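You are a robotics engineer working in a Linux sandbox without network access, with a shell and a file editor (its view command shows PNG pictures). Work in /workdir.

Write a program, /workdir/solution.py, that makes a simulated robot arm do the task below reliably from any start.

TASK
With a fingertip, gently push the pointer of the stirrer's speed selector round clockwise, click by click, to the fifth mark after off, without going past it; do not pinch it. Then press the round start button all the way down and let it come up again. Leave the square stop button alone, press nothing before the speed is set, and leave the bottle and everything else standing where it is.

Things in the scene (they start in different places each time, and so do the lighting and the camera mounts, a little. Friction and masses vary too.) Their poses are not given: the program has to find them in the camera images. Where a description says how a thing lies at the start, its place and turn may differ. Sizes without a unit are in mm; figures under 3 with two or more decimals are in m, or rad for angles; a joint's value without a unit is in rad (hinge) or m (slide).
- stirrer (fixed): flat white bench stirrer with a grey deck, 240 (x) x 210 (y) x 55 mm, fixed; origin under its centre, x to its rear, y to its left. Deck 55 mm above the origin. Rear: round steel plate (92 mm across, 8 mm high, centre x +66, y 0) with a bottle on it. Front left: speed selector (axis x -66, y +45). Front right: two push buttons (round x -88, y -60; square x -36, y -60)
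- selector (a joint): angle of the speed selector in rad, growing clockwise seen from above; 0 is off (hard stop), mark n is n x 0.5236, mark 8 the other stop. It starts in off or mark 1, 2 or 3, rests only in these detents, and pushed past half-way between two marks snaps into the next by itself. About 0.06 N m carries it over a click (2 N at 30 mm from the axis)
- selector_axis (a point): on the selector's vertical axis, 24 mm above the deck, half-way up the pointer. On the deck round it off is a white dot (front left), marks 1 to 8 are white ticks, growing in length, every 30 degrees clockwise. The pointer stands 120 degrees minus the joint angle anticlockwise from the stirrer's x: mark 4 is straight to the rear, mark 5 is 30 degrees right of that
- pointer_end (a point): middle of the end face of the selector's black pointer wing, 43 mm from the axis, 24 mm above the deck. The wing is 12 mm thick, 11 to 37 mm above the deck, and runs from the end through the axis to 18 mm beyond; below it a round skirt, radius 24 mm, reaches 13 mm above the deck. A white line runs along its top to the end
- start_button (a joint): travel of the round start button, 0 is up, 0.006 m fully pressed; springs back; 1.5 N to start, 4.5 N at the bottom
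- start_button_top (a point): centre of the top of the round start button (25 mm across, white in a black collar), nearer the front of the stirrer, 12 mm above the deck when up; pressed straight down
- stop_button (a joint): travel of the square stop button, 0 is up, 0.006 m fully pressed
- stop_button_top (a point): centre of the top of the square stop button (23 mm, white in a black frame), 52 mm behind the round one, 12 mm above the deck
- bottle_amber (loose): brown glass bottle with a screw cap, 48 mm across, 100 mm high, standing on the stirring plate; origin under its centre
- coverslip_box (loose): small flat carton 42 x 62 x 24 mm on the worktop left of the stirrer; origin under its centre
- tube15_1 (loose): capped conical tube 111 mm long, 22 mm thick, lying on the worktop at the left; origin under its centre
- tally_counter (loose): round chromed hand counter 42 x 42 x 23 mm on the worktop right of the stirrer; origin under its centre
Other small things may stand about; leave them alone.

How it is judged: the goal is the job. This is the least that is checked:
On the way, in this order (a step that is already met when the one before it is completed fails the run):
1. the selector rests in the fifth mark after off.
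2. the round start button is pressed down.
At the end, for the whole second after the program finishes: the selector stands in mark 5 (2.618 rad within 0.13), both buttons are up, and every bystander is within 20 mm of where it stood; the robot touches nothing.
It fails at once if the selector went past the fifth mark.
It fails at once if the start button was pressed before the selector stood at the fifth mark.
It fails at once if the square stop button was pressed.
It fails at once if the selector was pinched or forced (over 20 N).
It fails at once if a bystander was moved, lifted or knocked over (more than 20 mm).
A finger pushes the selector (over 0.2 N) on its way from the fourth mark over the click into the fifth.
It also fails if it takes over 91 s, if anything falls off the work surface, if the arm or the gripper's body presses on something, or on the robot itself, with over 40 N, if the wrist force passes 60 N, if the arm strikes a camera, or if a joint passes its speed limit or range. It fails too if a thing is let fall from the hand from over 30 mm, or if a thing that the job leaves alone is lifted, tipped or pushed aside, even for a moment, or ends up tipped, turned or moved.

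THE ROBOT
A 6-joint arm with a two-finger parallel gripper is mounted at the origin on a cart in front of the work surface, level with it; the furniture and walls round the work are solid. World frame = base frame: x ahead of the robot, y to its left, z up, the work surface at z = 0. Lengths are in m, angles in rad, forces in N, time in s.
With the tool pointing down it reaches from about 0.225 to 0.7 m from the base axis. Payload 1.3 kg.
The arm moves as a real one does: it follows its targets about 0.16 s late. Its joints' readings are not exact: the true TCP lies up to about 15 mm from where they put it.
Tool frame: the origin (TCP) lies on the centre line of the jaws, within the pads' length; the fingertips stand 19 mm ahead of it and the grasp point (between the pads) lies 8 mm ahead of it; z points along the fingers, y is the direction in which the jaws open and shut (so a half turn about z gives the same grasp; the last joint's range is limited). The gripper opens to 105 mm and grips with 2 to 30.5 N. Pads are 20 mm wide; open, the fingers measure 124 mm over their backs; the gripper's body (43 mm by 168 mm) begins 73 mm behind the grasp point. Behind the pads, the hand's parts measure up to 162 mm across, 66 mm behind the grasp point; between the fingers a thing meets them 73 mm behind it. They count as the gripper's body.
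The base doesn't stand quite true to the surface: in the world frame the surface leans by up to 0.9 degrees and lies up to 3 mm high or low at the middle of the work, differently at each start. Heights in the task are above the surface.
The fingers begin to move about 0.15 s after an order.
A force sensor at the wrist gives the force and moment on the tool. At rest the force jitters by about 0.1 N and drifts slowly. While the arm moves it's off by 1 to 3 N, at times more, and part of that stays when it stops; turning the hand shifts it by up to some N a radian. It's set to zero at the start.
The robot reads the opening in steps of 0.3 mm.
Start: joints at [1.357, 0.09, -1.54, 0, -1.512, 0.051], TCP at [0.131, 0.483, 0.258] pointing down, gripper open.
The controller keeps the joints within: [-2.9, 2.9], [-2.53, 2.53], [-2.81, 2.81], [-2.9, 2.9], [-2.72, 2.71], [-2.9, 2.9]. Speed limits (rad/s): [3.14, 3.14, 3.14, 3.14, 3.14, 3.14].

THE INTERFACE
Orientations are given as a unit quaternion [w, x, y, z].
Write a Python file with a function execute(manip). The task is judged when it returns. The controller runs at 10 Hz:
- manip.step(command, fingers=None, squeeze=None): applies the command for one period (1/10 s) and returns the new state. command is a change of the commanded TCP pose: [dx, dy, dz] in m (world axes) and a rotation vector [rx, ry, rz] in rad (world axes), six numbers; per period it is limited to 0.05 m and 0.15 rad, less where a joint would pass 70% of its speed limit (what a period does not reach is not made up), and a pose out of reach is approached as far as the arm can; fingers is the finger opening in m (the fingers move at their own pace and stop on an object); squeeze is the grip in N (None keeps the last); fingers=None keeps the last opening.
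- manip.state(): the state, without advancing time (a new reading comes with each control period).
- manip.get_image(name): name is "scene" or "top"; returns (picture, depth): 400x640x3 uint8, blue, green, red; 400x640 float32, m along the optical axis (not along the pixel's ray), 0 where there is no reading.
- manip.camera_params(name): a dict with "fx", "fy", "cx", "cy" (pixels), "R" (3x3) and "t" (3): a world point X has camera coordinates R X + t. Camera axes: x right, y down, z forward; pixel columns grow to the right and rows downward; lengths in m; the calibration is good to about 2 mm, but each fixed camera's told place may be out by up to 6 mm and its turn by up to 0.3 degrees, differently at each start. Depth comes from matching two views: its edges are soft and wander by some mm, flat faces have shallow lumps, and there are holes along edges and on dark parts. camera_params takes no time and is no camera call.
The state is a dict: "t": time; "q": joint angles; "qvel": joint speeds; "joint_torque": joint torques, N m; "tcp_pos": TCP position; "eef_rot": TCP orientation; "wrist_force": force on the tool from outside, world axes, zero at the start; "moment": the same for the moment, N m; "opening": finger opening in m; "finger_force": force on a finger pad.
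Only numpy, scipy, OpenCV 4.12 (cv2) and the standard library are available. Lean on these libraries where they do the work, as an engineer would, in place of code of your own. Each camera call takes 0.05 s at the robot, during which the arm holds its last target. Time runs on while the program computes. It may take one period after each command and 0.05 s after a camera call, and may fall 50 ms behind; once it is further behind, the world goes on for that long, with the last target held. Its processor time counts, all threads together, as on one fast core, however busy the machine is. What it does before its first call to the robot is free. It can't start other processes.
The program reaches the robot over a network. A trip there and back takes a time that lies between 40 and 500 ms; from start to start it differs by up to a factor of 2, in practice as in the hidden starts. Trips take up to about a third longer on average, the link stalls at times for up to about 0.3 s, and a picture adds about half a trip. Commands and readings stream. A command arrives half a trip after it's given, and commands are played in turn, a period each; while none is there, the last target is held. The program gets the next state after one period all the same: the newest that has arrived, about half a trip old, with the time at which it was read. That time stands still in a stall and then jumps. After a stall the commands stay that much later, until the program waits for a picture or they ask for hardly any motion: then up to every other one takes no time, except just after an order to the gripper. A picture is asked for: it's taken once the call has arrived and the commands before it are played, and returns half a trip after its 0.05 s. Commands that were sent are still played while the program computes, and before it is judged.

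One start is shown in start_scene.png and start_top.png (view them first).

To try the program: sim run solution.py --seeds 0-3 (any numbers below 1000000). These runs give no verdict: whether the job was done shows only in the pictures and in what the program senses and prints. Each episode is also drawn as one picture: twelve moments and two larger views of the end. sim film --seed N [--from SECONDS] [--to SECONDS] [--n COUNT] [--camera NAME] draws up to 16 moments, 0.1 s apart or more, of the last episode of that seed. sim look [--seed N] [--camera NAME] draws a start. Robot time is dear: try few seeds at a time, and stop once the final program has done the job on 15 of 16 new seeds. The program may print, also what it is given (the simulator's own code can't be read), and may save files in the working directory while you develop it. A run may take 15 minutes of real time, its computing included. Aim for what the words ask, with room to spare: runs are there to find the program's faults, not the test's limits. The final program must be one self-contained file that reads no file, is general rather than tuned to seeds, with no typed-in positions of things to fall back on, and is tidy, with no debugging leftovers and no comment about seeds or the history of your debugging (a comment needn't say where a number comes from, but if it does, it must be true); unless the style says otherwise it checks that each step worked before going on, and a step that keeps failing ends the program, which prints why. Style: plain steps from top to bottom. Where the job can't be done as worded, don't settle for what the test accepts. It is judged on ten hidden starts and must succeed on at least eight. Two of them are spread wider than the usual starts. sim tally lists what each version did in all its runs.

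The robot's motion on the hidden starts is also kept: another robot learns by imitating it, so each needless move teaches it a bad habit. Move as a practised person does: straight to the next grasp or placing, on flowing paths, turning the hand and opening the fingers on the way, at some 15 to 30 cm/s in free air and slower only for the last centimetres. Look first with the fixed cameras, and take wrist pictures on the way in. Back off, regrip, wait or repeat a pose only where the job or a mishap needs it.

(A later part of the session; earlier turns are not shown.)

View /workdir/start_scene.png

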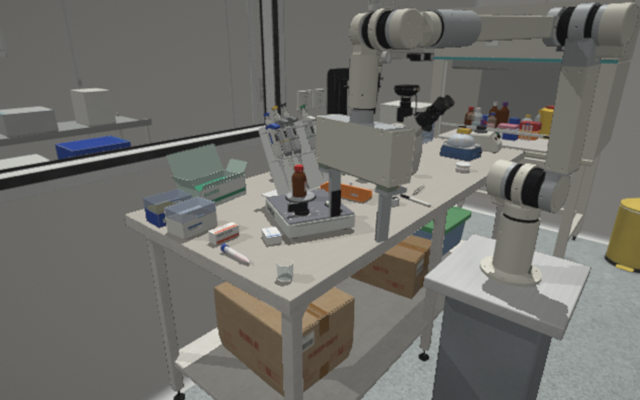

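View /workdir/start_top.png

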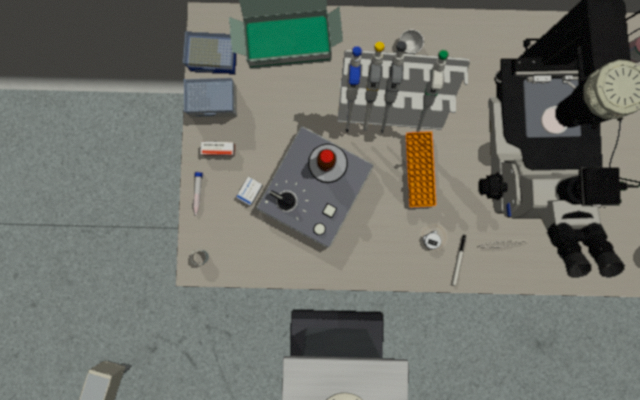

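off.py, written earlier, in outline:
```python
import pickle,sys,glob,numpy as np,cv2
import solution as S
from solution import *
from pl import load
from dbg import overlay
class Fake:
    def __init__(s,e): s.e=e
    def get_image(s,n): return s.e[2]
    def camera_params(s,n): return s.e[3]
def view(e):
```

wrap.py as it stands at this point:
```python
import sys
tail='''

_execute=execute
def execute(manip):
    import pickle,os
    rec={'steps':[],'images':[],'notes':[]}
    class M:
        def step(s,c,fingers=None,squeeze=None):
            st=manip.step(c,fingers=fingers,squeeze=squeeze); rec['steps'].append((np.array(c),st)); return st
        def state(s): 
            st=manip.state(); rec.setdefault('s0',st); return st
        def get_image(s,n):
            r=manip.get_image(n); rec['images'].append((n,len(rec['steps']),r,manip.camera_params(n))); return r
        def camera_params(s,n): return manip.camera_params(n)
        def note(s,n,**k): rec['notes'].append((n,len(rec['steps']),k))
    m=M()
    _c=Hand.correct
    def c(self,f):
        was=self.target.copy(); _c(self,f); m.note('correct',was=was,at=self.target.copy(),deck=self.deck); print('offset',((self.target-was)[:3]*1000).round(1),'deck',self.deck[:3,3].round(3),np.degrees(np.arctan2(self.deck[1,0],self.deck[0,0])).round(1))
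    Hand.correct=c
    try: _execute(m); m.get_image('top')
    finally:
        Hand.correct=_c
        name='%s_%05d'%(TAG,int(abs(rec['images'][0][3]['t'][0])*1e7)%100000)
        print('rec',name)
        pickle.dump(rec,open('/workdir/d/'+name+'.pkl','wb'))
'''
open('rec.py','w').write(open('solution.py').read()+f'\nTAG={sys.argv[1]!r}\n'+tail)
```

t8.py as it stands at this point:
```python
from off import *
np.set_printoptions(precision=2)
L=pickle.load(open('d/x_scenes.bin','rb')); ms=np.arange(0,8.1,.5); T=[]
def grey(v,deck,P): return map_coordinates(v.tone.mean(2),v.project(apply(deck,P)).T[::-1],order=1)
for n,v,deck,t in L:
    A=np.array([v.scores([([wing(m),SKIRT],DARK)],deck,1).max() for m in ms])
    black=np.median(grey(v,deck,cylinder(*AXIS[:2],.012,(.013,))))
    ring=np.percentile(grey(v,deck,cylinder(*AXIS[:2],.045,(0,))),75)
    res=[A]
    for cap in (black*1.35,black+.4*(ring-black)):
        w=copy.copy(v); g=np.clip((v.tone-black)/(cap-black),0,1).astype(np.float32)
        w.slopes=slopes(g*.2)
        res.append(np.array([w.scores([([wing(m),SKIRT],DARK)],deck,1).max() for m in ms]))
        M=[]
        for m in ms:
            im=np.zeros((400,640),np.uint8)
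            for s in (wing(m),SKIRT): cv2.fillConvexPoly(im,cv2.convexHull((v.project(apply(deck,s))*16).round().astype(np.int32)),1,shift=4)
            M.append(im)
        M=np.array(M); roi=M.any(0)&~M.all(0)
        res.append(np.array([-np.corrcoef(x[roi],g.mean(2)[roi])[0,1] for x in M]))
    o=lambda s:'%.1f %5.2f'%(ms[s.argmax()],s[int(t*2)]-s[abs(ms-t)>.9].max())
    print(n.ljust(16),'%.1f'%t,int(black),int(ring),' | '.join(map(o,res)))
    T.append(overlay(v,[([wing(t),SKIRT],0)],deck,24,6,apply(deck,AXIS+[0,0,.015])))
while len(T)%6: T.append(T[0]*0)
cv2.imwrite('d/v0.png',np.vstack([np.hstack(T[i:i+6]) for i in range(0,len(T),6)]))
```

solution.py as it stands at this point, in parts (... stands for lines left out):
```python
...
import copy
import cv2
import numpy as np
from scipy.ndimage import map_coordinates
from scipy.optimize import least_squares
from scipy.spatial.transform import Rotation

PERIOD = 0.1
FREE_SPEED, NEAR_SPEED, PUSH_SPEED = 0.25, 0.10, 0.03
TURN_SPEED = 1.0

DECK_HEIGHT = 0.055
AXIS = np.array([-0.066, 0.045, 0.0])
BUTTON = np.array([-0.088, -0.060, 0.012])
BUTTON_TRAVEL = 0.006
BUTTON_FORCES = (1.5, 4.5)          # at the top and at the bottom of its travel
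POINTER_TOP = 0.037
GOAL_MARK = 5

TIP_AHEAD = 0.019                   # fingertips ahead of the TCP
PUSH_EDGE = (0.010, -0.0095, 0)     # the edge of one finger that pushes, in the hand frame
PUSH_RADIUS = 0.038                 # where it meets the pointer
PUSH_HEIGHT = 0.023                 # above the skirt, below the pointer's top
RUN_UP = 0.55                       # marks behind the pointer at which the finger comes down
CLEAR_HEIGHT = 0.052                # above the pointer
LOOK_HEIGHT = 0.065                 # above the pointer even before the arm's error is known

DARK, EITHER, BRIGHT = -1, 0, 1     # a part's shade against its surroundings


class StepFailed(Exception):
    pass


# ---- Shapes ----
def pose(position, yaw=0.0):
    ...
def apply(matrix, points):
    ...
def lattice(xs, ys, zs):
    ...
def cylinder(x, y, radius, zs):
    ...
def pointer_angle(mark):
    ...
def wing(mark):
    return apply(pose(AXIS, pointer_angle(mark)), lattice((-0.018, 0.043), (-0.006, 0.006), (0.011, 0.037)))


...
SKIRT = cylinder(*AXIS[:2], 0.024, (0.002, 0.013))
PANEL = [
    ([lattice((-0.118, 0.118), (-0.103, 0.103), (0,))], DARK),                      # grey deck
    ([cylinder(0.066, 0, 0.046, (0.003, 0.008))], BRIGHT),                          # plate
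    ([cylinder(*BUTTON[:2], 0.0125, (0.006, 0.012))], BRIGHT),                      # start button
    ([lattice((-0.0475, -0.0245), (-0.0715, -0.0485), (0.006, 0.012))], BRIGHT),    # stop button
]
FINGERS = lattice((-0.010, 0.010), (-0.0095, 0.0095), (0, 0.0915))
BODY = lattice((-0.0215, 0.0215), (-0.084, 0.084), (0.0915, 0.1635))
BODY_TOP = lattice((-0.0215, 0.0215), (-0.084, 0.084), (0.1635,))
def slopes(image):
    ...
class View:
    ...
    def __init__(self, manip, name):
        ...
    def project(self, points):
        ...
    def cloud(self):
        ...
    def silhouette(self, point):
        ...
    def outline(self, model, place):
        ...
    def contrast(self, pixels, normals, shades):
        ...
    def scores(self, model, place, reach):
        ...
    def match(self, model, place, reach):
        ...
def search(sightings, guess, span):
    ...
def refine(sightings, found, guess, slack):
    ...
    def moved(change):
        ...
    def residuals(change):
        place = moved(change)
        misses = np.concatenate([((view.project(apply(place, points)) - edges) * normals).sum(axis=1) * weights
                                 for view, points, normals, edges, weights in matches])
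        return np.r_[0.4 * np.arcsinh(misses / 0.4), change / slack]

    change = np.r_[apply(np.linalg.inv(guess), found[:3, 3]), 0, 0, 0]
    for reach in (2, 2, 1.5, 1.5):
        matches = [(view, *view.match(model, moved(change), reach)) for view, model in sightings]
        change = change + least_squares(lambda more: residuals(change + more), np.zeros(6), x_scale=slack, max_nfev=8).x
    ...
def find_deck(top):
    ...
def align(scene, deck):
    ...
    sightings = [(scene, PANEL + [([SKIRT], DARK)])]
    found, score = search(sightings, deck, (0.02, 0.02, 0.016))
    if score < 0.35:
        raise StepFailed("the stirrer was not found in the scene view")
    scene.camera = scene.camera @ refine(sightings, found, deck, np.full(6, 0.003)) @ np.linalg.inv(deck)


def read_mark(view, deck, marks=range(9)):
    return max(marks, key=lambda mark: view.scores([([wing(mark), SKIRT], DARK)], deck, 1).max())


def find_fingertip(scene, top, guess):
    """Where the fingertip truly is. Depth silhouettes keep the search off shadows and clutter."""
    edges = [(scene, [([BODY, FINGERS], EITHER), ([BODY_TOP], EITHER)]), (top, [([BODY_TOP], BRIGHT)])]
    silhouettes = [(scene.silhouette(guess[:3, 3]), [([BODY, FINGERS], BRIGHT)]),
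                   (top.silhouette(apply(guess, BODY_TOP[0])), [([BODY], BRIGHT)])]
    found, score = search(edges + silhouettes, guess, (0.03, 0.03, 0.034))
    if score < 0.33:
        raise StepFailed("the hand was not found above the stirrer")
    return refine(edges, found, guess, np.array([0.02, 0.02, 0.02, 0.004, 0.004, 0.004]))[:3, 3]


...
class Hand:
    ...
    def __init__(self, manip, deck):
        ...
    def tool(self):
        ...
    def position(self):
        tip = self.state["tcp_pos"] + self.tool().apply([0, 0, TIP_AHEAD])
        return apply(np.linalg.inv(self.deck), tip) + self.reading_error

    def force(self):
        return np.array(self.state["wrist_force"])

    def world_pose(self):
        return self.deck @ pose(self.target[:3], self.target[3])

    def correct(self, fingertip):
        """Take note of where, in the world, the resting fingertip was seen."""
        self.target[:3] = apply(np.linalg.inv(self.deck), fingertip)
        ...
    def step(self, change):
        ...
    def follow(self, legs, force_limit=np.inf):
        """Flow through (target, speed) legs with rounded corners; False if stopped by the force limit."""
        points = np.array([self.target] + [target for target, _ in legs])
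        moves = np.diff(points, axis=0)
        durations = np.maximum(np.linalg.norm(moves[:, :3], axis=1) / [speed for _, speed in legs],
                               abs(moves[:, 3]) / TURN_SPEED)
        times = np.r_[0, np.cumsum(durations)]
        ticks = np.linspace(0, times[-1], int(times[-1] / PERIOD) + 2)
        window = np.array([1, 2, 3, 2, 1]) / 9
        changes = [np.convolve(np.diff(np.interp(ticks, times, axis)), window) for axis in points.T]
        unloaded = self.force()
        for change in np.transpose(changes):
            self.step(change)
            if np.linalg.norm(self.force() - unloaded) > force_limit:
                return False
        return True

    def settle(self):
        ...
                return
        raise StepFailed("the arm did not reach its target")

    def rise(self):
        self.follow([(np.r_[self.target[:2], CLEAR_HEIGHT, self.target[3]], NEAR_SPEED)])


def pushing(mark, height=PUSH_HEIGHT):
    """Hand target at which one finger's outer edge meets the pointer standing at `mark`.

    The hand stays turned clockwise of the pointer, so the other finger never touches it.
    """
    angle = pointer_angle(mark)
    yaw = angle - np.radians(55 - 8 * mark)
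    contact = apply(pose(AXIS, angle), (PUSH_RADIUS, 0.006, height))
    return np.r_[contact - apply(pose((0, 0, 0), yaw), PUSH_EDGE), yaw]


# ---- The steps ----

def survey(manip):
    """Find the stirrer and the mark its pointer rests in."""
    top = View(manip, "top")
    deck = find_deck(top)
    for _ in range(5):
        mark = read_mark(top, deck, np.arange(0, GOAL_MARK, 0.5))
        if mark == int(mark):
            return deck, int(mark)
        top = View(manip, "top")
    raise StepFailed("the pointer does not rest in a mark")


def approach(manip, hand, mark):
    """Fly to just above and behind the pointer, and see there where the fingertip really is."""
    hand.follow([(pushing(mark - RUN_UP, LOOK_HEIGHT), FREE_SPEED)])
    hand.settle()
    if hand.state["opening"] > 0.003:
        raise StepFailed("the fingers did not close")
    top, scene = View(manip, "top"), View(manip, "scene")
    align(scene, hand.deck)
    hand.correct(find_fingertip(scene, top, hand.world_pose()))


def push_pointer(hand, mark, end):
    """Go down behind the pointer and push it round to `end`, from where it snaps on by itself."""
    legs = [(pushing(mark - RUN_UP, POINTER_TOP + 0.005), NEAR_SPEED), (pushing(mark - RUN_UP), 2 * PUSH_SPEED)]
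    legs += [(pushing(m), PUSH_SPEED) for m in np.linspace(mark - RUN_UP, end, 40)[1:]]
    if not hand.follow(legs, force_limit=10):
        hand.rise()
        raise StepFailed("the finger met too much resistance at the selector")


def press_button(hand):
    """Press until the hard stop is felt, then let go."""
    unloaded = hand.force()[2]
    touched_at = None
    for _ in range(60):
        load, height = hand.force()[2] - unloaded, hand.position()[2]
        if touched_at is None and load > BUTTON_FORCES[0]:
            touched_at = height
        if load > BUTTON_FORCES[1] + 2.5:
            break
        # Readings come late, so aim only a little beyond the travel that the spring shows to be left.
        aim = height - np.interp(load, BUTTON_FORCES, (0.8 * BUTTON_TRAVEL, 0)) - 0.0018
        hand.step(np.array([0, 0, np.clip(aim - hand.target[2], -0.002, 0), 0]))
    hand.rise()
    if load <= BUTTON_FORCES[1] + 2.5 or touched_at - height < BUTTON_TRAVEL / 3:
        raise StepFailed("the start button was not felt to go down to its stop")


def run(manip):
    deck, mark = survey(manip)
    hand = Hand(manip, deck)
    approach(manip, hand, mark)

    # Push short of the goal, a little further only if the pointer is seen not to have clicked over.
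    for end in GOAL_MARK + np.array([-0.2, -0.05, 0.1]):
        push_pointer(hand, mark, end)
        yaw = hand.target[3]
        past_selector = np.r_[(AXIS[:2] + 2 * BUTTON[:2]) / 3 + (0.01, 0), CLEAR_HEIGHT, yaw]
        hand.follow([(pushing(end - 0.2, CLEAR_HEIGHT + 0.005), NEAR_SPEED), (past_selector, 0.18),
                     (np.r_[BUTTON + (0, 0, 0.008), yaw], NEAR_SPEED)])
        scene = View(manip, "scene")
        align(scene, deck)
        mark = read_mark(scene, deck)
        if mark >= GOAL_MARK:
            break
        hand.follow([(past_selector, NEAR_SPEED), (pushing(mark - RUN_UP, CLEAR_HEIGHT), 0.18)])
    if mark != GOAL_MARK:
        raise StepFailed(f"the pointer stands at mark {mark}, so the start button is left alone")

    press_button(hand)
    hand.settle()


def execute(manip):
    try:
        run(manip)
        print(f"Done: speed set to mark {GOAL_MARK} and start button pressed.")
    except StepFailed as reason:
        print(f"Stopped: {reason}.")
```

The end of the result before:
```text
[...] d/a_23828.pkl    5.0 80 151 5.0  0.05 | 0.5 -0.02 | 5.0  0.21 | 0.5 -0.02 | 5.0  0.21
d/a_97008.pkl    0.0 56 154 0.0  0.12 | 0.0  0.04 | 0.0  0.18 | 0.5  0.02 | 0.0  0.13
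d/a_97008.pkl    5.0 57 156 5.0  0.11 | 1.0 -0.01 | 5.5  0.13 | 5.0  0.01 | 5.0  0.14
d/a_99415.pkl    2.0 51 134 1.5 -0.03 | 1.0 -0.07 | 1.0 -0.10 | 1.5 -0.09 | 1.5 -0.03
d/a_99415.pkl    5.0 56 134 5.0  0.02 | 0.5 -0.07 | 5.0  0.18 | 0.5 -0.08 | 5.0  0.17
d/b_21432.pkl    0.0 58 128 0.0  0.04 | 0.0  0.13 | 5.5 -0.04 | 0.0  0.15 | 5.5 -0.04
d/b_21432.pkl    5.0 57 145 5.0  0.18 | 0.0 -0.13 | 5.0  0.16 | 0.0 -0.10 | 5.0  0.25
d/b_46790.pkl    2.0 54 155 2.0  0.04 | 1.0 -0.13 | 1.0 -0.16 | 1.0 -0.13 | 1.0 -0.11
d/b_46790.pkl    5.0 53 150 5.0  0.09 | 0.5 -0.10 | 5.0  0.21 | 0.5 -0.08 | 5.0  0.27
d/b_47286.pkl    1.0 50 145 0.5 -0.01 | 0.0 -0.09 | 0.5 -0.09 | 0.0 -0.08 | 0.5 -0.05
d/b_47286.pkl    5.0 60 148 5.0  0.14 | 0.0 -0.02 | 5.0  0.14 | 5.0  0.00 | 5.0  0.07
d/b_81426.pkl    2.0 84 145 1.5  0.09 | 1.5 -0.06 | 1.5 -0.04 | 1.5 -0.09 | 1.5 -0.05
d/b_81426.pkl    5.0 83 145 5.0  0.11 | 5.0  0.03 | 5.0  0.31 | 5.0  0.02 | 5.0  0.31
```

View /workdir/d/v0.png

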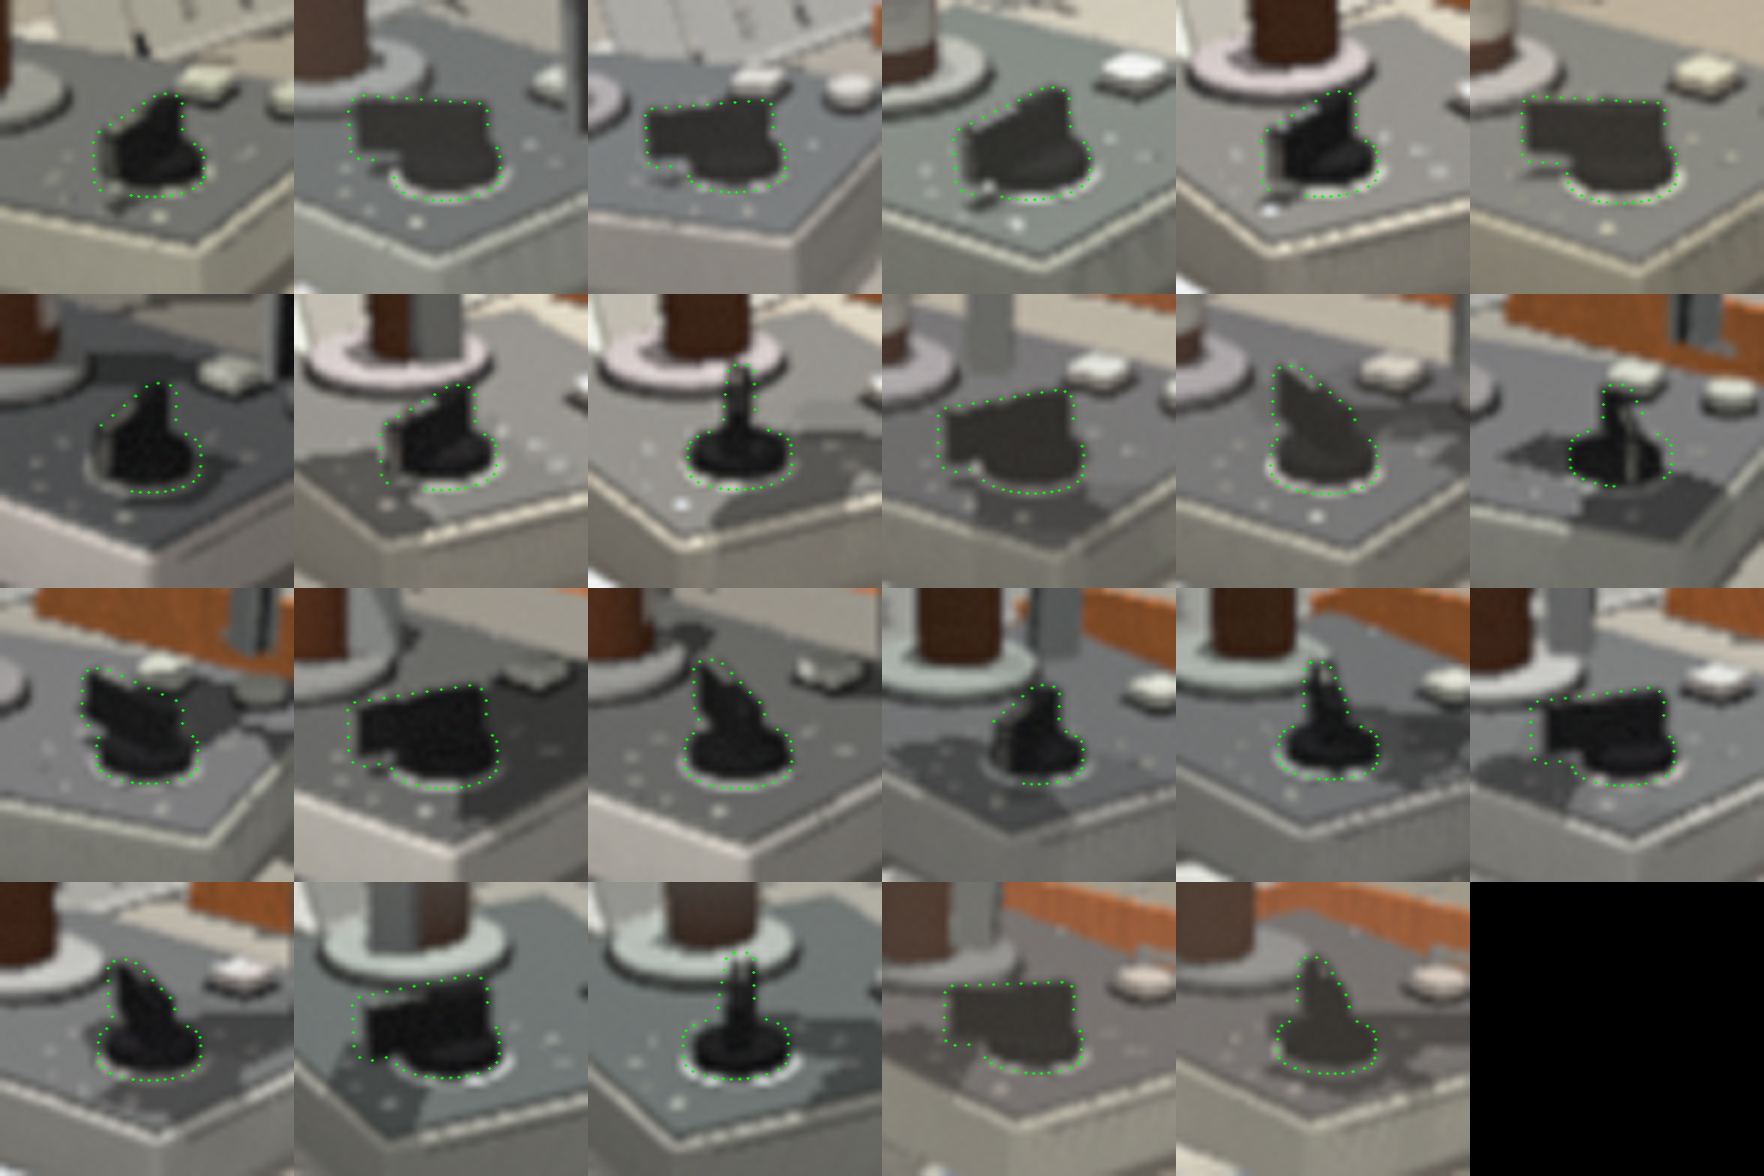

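```bash
cd /workdir; python3 - <<'E'
s=open('solution.py').read()
a=s.index("def read_mark"); b=s.index("def find_fingertip")
s=s[:a]+'''def mark_from_above(top, deck):
    """The pointer's angle before it is pushed, from its outline and the white line on it."""
    def score(mark):
        return top.scores([([wing(mark), SKIRT], DARK), ([white_line(mark)], BRIGHT)], deck, 0).item()
    return max(np.arange(0, 4, 0.125), key=score)


def mark_from_side(scene, deck):
    """The pointer's angle after the push, from its outline. It can balance half-way between marks."""
    def score(mark):
        return scene.scores([([wing(mark), SKIRT], DARK)], deck, 1).max()
    return max(GOAL_MARK + np.array([-1, -0.5, 0, 1]), key=score)


'''+s[b:]
s=s.replace('''(0.011, 0.037)))
''','''(0.011, POINTER_TOP)))


def white_line(mark):
    return apply(pose(AXIS, pointer_angle(mark)), lattice((0.012, 0.042), (-0.0025, 0.0025), (POINTER_TOP,)))
''')
a=s.index("def survey"); b=s.index("def approach")
s=s[:a]+s[b:]
s=s.replace("""    deck, mark = survey(manip)
""","""    top = View(manip, "top")
    deck = find_deck(top)
    mark = np.floor(mark_from_above(top, deck) + 0.3)    # balanced half-way, it may yet fall back
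""")
s=s.replace("mark = read_mark(scene, deck)","mark = mark_from_side(scene, deck)")
s=s.replace("np.array([-0.2, -0.05, 0.1])","np.array([-0.1, 0.0, 0.1])")
s=s.replace("PUSH_HEIGHT = 0.023","PUSH_HEIGHT = 0.025").replace("CLEAR_HEIGHT = 0.052","CLEAR_HEIGHT = 0.054").replace("BUTTON + (0, 0, 0.008)","BUTTON + (0, 0, 0.011)")
s=s.replace("""        unloaded = self.force()
        for change""","""        unloaded = self.fresh_force()
        for change""").replace("unloaded = hand.force()[2]","unloaded = hand.fresh_force()[2]")
s=s.replace("""    def world_pose(self):""","""    def fresh_force(self):
        self.state = self.manip.state()
        return self.force()

    def world_pose(self):""")
s=s.replace("- 0.0018\n","- 0.0015\n").replace("-0.002, 0), 0]","-0.002, -0.0001), 0]")
open('solution.py','w').write(s)
E
cat > t8.py <<'E'
from off import *
np.set_printoptions(precision=2)
ms=np.array([4,4.5,5,5.5,6]); T=[]
def grey(v,deck,P): return map_coordinates(v.tone.mean(2),v.project(apply(deck,P)).T[::-1],order=1)
for f in sorted(glob.glob(f'd/{sys.argv[1]}_*.pkl')):
  r=pickle.load(open(f,'rb')); deck=find_deck(view(r['images'][0]))
  for e in [e for e in r['images'] if e[0]=='scene'][1:]:
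    v=view(e); align(v,deck)
    A=np.array([v.scores([([wing(m),SKIRT],DARK)],deck,1).max() for m in ms])
    A0=np.array([v.scores([([wing(m),SKIRT],DARK)],deck,0).max() for m in ms])
    black=np.median(grey(v,deck,cylinder(*AXIS[:2],.012,(.013,))))
    g=np.clip(v.tone.mean(2),black,black*1.5); M=[]
    for m in ms:
        im=np.zeros((400,640),np.uint8)
        for s in (wing(m),SKIRT): cv2.fillConvexPoly(im,cv2.convexHull((v.project(apply(deck,s))*16).round().astype(np.int32)),1,shift=4)
        M.append(im)
    M=np.array(M); roi=M.any(0)&~M.all(0)
    B=np.array([-np.corrcoef(x[roi],g[roi])[0,1] for x in M])
    print(f,A-A.max(),A0-A0.max(),B-B.max())
    T.append(overlay(v,[([wing(mark_from_side(v,deck)),SKIRT],0)],deck,24,6,apply(deck,AXIS+[0,0,.015])))
while len(T)%6: T.append(T[0]*0)
cv2.imwrite('d/v1.png',np.vstack([np.hstack(T[i:i+6]) for i in range(0,len(T),6)]))
E
python3 wrap.py c; sed -i 's/np.array(\[-0.1, 0.0, 0.1\])/np.array([-0.75, -0.1, 0.0])/' rec.py; sim run rec.py --seeds 11,14,16,17 ; python3 t8.py '[abc]'; python3 pl.py c
```

View /workdir/d/v1.png

View /workdir/d/v0.png

```text
seed 11: ran (21.6 s, 0.7 s of it while the program computed)
  peaks (forces smoothed over 0.04 s; joint_speed as a share of its limit): {'wrist_N': 16.06, 'joint_speed': 0.19}
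  printed:
    offset [-6.6  2.2 11.4] deck [0.52  0.181 0.053] 3.6
    Done: speed set to mark 5 and start button pressed.
    rec c_00063
seed 14: ran (19.4 s, 0.73 s of it while the program computed)
  peaks (forces smoothed over 0.04 s; joint_speed as a share of its limit): {'wrist_N': 10.99, 'joint_speed': 0.18}
  printed:
    offset [ 2.8  8.8 10. ] deck [0.509 0.106 0.055] 25.8
    Done: speed set to mark 5 and start button pressed.
    rec c_08881
seed 16: ran (20.0 s, 0.73 s of it while the program computed)
  peaks (forces smoothed over 0.04 s; joint_speed as a share of its limit): {'wrist_N': 11.96, 'joint_speed': 0.17}
  printed:
    offset [-1.6 -0.8  5.9] deck [0.563 0.04  0.056] -29.2
    Done: speed set to mark 5 and start button pressed.
    rec c_55639
seed 17: ran (21.18 s, 0.73 s of it while the program computed)
  peaks (forces smoothed over 0.04 s; joint_speed as a share of its limit): {'wrist_N': 11.81, 'joint_speed': 0.17}
  printed:
    offset [-2.5  7.4  7.9] deck [0.555 0.067 0.054] 1.2
    Done: speed set to mark 5 and start button pressed.
    rec c_83502
seed 11 drawn, picture: /workdir/pics/film_26_11.png
seed 14 drawn, picture: /workdir/pics/film_26_14.png
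seed 16 drawn, picture: /workdir/pics/film_26_16.png
seed 17 drawn, picture: /workdir/pics/film_26_17.png
4 run
d/a_13242.pkl [-0.27 -0.21  0.   -0.13 -0.14] [-0.27 -0.23  0.   -0.13 -0.24] [-0.52 -0.31  0.   -0.22 -0.33]
d/a_13242.pkl [-0.28 -0.21  0.   -0.13 -0.14] [-0.27 -0.23  0.   -0.13 -0.24] [-0.53 -0.31  0.   -0.22 -0.33]
d/a_23828.pkl [-0.14 -0.09  0.   -0.16 -0.22] [-0.17 -0.12  0.   -0.15 -0.22] [-0.27 -0.18  0.   -0.32 -0.87]
d/a_23828.pkl [-0.14 -0.11  0.   -0.16 -0.21] [-0.18 -0.13  0.   -0.15 -0.22] [-0.27 -0.13  0.   -0.31 -0.87]
d/a_97008.pkl [-0.21 -0.16  0.   -0.13 -0.2 ] [-0.26 -0.19  0.   -0.17 -0.2 ] [-0.19 -0.12  0.   -0.02 -0.79]
d/a_97008.pkl [-0.21 -0.17  0.   -0.13 -0.2 ] [-0.26 -0.2   0.   -0.16 -0.2 ] [-0.19 -0.12  0.   -0.01 -0.78]
d/a_99415.pkl [-0.08 -0.    0.   -0.11 -0.15] [-0.14 -0.06  0.   -0.11 -0.15] [-0.23 -0.05  0.   -0.42 -0.6 ]
d/a_99415.pkl [-0.08  0.   -0.   -0.11 -0.15] [-0.13 -0.06  0.   -0.1  -0.15] [-0.23 -0.06  0.   -0.42 -0.6 ]
d/b_21432.pkl [-0.27 -0.2   0.   -0.12 -0.26] [-0.21 -0.19  0.   -0.11 -0.24] [-0.26 -0.15  0.   -0.33 -0.48]
d/b_46790.pkl [-0.22 -0.1   0.   -0.13 -0.2 ] [-0.15 -0.05  0.   -0.09 -0.17] [-0.3  -0.18  0.   -0.31 -0.53]
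d/b_47286.pkl [-0.28 -0.19  0.   -0.13 -0.14] [-0.18 -0.19  0.   -0.12 -0.09] [-0.41 -0.38  0.   -0.11 -0.16]
d/b_81426.pkl [-0.3  -0.18  0.   -0.17 -0.28] [-0.27 -0.19  0.   -0.16 -0.29] [-0.49 -0.24  0.   -0.66 -0.64]
d/c_00063.pkl [ 0.   -0.04 -0.12 -0.15 -0.12] [ 0.   -0.13 -0.18 -0.2  -0.17] [ 0.   -0.06 -0.34 -0.75 -0.81]
d/c_00063.pkl [-0.16 -0.07  0.   -0.05 -0.05] [-0.11 -0.06  0.   -0.06 -0.08] [-0.37 -0.1   0.   -0.39 -0.69]
d/c_08881.pkl [ 0.   -0.01 -0.08 -0.17 -0.21] [ 0.   -0.01 -0.08 -0.17 -0.3 ] [ 0.   -0.15 -0.44 -0.79 -1.34]
d/c_08881.pkl [-0.08 -0.08  0.   -0.11 -0.19] [-0.11 -0.09  0.   -0.11 -0.26] [ 0.   -0.02 -0.12 -0.43 -1.19]
d/c_55639.pkl [ 0.   -0.11 -0.13 -0.15 -0.06] [ 0.   -0.14 -0.15 -0.13 -0.04] [ 0.   -0.64 -0.73 -0.61 -0.62]
d/c_55639.pkl [-0.2  -0.18  0.   -0.17 -0.16] [-0.2  -0.1   0.   -0.14 -0.12] [-0.53 -0.38  0.   -0.19 -0.32]
d/c_83502.pkl [ 0.   -0.07 -0.25 -0.29 -0.25] [ 0.   -0.17 -0.25 -0.29 -0.3 ] [ 0.   -0.11 -0.36 -0.76 -0.81]
d/c_83502.pkl [-0.16 -0.03  0.   -0.17 -0.22] [-0.22 -0.13  0.   -0.18 -0.24] [-0.37 -0.24  0.   -0.48 -0.85]
```

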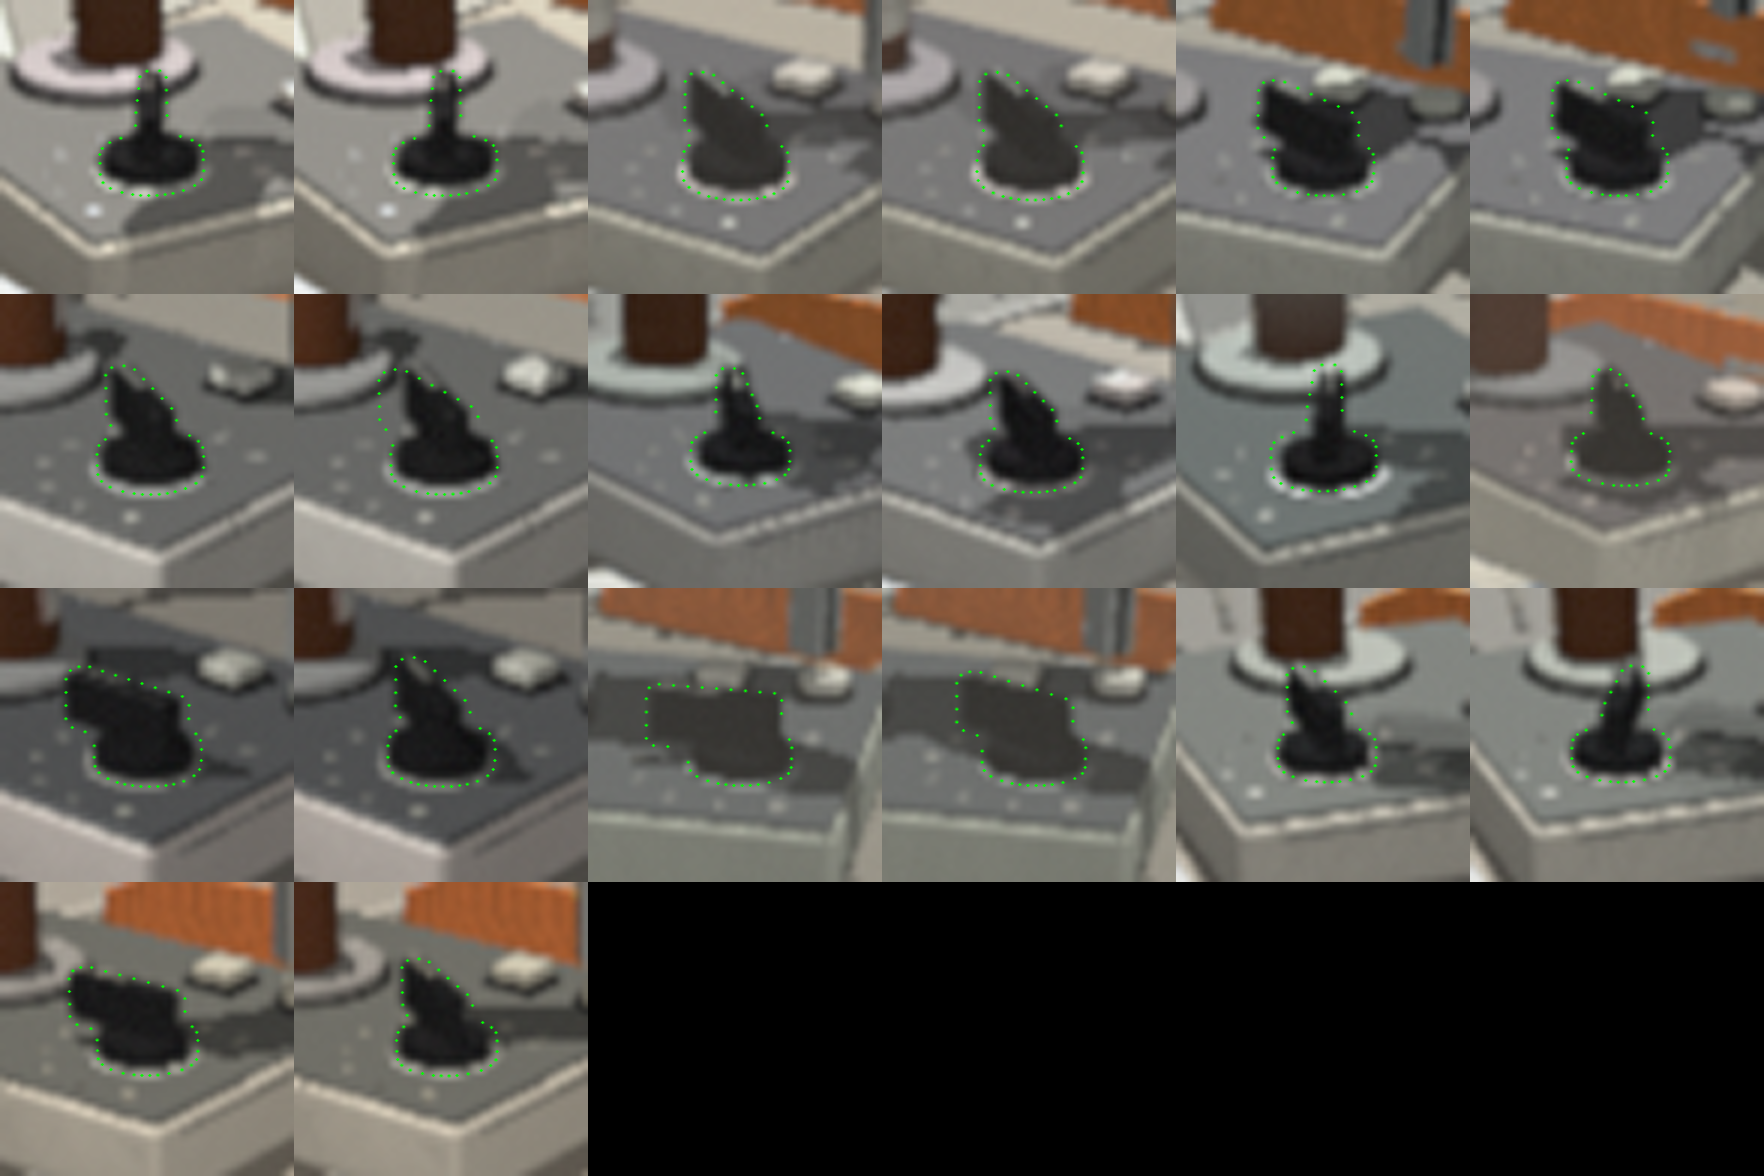

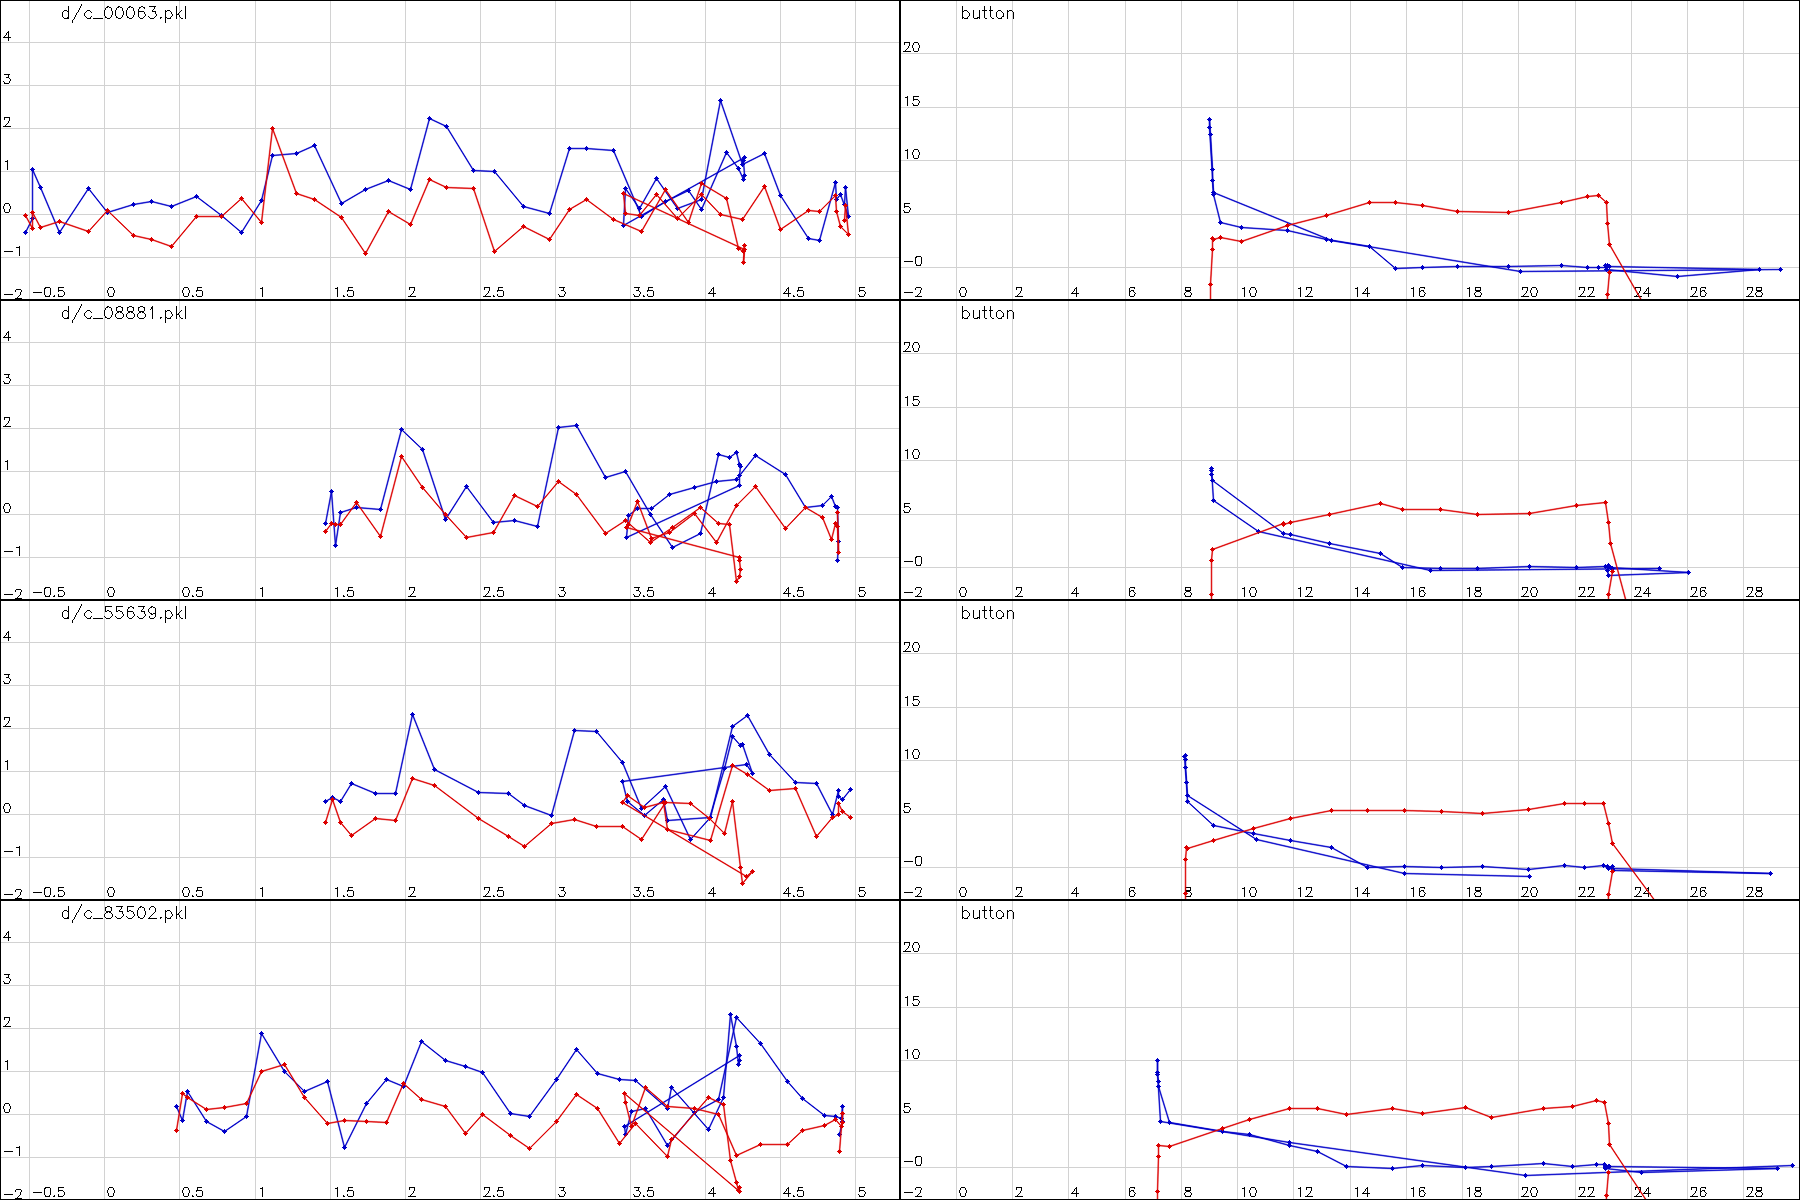

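```bash
cd /workdir; python3 - <<'E'
s=open('solution.py').read()
s=s.replace("DARK)], deck, 1).max()","DARK)], deck, 0).item()")
a=s.index("def pushing")
s=s[:a]+'''def pushing(mark, height=PUSH_HEIGHT):
    """Hand target at which one finger's outer edge meets the pointer standing at `mark`.

    The hand stays turned clockwise of the pointer, so the other finger never touches it.
    """
    angle = pointer_angle(mark)
    yaw = angle - np.radians(55 - 8 * mark)
    contact = apply(pose(AXIS, angle), (PUSH_RADIUS, 0.006, height))
    return np.r_[contact - apply(pose((0, 0, 0), yaw), PUSH_EDGE), yaw]


def behind(mark):
    """Where the finger comes down: clear of the pointer even if it falls back from between two marks."""
    return np.floor(mark + 0.3) - 0.55


# ---- The steps ----

def approach(manip, hand, mark):
    """Fly to above and behind the pointer, and see there where the fingertip really is."""
    hand.follow([(pushing(behind(mark), LOOK_HEIGHT), FREE_SPEED)])
    hand.settle()
    if hand.state["opening"] > 0.003:
        raise StepFailed("the fingers did not close")
    top, scene = View(manip, "top"), View(manip, "scene")
    align(scene, hand.deck)
    hand.correct(find_fingertip(scene, top, hand.world_pose()))


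def push_pointer(hand, mark, end):
    """Go down behind the pointer and push it round to `end`, from where it snaps on by itself."""
    start = behind(mark)
    legs = [(pushing(start, POINTER_TOP + 0.005), NEAR_SPEED), (pushing(start), 2 * PUSH_SPEED)]
    legs += [(pushing(m), PUSH_SPEED) for m in np.linspace(start, end, 40)[1:]]
    if not hand.follow(legs, force_limit=10):
        hand.rise()
        raise StepFailed("the finger met too much resistance at the selector")


def set_speed(manip, hand, mark):
    """Push the pointer into the goal mark and check it from above the start button.

    The finger stops short of the mark, and goes further only if the pointer has not clicked over.
    """
    for attempt, end in enumerate(GOAL_MARK + np.array([-0.1, 0.0, 0.1])):
        yaw = pushing(end)[3]
        past_selector = np.r_[PAST_SELECTOR, CLEAR_HEIGHT, yaw]
        if attempt:
            hand.follow([(past_selector, NEAR_SPEED), (pushing(behind(mark), CLEAR_HEIGHT), CROSS_SPEED)])
        push_pointer(hand, mark, end)
        hand.follow([(pushing(end - 0.2, CLEAR_HEIGHT + 0.005), NEAR_SPEED), (past_selector, CROSS_SPEED),
                     (np.r_[BUTTON + (0, 0, 0.011), yaw], NEAR_SPEED)])
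        scene = View(manip, "scene")
        align(scene, hand.deck)
        mark = mark_from_side(scene, hand.deck)
        if mark >= GOAL_MARK:
            break
    if mark != GOAL_MARK:
        raise StepFailed(f"the pointer stands at mark {mark:g}, so the start button is left alone")


def press_button(hand):
    """Press until the hard stop is felt, then let go."""
    stop_force = BUTTON_FORCES[1] + 2.5
    unloaded = hand.fresh_force()[2]
    touched_at = None
    for _ in range(60):
        load, height = hand.force()[2] - unloaded, hand.position()[2]
        if touched_at is None and load > BUTTON_FORCES[0]:
            touched_at = height
        if load > stop_force:
            break
        # Readings come late, so aim only a little beyond the travel that the spring shows to be left.
        aim = height - np.interp(load, BUTTON_FORCES, (0.8 * BUTTON_TRAVEL, 0)) - 0.0015
        hand.step(np.array([0, 0, np.clip(aim - hand.target[2], -0.002, -0.0001), 0]))
    hand.rise()
    hand.settle()
    if load <= stop_force or touched_at - height < BUTTON_TRAVEL / 3:
        raise StepFailed("the start button was not felt to go down to its stop")


def execute(manip):
    try:
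        top = View(manip, "top")
        deck = find_deck(top)
        mark = mark_from_above(top, deck)
        hand = Hand(manip, deck)
        approach(manip, hand, mark)
        set_speed(manip, hand, mark)
        press_button(hand)
        print(f"Done: speed set to mark {GOAL_MARK} and start button pressed.")
    except StepFailed as reason:
        print(f"Stopped: {reason}.")
'''
s=s.replace("RUN_UP = 0.55                       # marks behind the pointer at which the finger comes down\n","")
s=s.replace("FREE_SPEED, NEAR_SPEED, PUSH_SPEED = 0.25, 0.10, 0.03","FREE_SPEED, CROSS_SPEED, NEAR_SPEED, PUSH_SPEED = 0.25, 0.18, 0.10, 0.03")
s=s.replace("\nDARK, EITHER","PAST_SELECTOR = (-0.071, -0.025)    # on the way to the start button, clear of the selector\n\nDARK, EITHER")
s=s.replace("        change = change + least_squares(lambda more: residuals(change + more), np.zeros(6), x_scale=slack, max_nfev=8).x","        change += least_squares(lambda more: residuals(change + more), np.zeros(6), x_scale=slack, max_nfev=8).x")
open('solution.py','w').write(s)
E
cat > t9.py <<'E'
from off import *
rng=np.random.default_rng(0)
_s=S.search; log=[]
def sp(*a):
    r=_s(*a); log.append(r[1]); return r
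S.search=sp
def dim(e,g,n): return (e[0],e[1],(np.clip(e[2][0]*g+rng.normal(0,n,e[2][0].shape),0,255).astype(np.uint8),e[2][1]),e[3])
def poly(p,pts): return apply(pose(p[:3],p[3]),pts)[:,:2]*1000
def rect(a,b,c,d): return np.array([[a,c,0],[b,c,0],[b,d,0],[a,d,0]])
def gap(A,B):
    f=lambda A,B:min(-cv2.pointPolygonTest(B.astype(np.float32),tuple(map(float,p)),True) for p in A)
    return min(f(A,B),f(B,A))
T=[]
for f in sorted(glob.glob(f'd/{sys.argv[1]}_*.pkl')):
    d=load(f); im=d['r']['images']; out=[]; sc=[]; marks=[]
    for g,n in ((1,0),(1,0),(1,0),(.55,2),(1.5,2)):
        log.clear(); t0=view(dim(im[0],g,n)); deck=find_deck(t0); s0=max(log)
        t,s=view(dim(im[1],g,n)),view(dim(im[2],g,n)); align(s,deck); h,o=cmdpose(d,im[1][1])
        if out: h=pose(o+rng.uniform(-1,1,3)*[.02,.02,.022])@h
        tip=find_fingertip(s,t,h); sc.append([s0,*log[-2:]]); 
        if not out:
            h[:3,3]=tip; T+=[overlay(t,[([BODY_TOP],0)],h,52,3),overlay(s,[([BODY,FINGERS],0)],h,52,3)]
        out.append(apply(np.linalg.inv(deck),tip))
        e=view(dim([e for e in im if e[0]=='scene'][-1],g,n)); align(e,deck); marks.append((float(mark_from_above(t0,deck)),float(mark_from_side(e,deck))))
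    out=np.array(out); P=d['P']; k=np.where((d['mark']>4.6)&(P[:,2]<.03)&(P[:,1]>0))[0][-1]
    Q=np.array([np.interp(np.arange(k+1,len(P)-1,.1),np.arange(len(P)),x) for x in P.T]).T
    W=poly(np.r_[AXIS,pointer_angle(5)],rect(-.018,.043,-.006,.006))
    c=[np.hypot(max(gap(poly(p,rect(-.01,.01,-.0095,.0095)),W),0),max(p[2]*1000-39,0)) for p in Q]
    over=min(p[2]*1000-39 for p in Q if gap(poly(p,rect(-.01,.01,-.0095,.0095)),W)<0)
    b=min(-cv2.pointPolygonTest(poly(p,rect(-.0215,.0215,-.084,.084)).astype(np.float32),(66.,0.),True) for p in P if p[2]<.05)
    print(f,'spread',abs(out-out[0]).max(0)*1000,'scores',(np.min(sc,0)*100).round(),set(marks),'gap %.1f over wing %.1f body-plate centre %.0f'%(min(c),over,b),'bottom %.1f Fmax %.0f'%(P[d['F'][:,2].argmax(),2]*1000,d['F'][:,2].max()))
while len(T)%6: T.append(T[0]*0)
cv2.imwrite('d/v1.png',np.vstack([np.hstack(T[i:i+6]) for i in range(0,len(T),6)]))
E
python3 t9.py '[bc]'
```

View /workdir/d/v1.png

```text
d/b_21432.pkl spread [0.1 0.3 0.9] scores [64. 62. 55.] {(0.0, 5.0)} gap 2.6 over wing 12.5 body-plate centre 70 bottom 10.0 Fmax 14
d/b_46790.pkl spread [0.4 0.3 0.5] scores [56. 62. 56.] {(2.0, 5.0)} gap 3.4 over wing 12.1 body-plate centre 70 bottom 6.9 Fmax 18
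d/b_47286.pkl spread [0.1 0.1 0.2] scores [76. 64. 53.] {(1.0, 5.0)} gap 3.0 over wing 13.7 body-plate centre 71 bottom 4.7 Fmax 15
d/b_81426.pkl spread [0.3 0.2 0.1] scores [59. 58. 56.] {(2.0, 5.0)} gap 2.9 over wing 11.9 body-plate centre 70 bottom 8.6 Fmax 12
d/c_00063.pkl spread [0.2 0.1 0.1] scores [62. 69. 51.] {(0.625, 5.0)} gap 1.0 over wing 10.0 body-plate centre 70 bottom 9.0 Fmax 14
d/c_08881.pkl spread [0.6 0.1 0.8] scores [61. 60. 55.] {(2.0, 5.0)} gap 2.3 over wing 9.3 body-plate centre 69 bottom 9.1 Fmax 9
d/c_55639.pkl spread [0.2 0.  0. ] scores [64. 61. 58.] {(1.875, 5.0)} gap 1.3 over wing 13.2 body-plate centre 69 bottom 8.1 Fmax 10
d/c_83502.pkl spread [0.  0.2 0.2] scores [60. 65. 55.] {(1.0, 5.0)} gap 2.0 over wing 12.4 body-plate centre 67 bottom 7.1 Fmax 10
```

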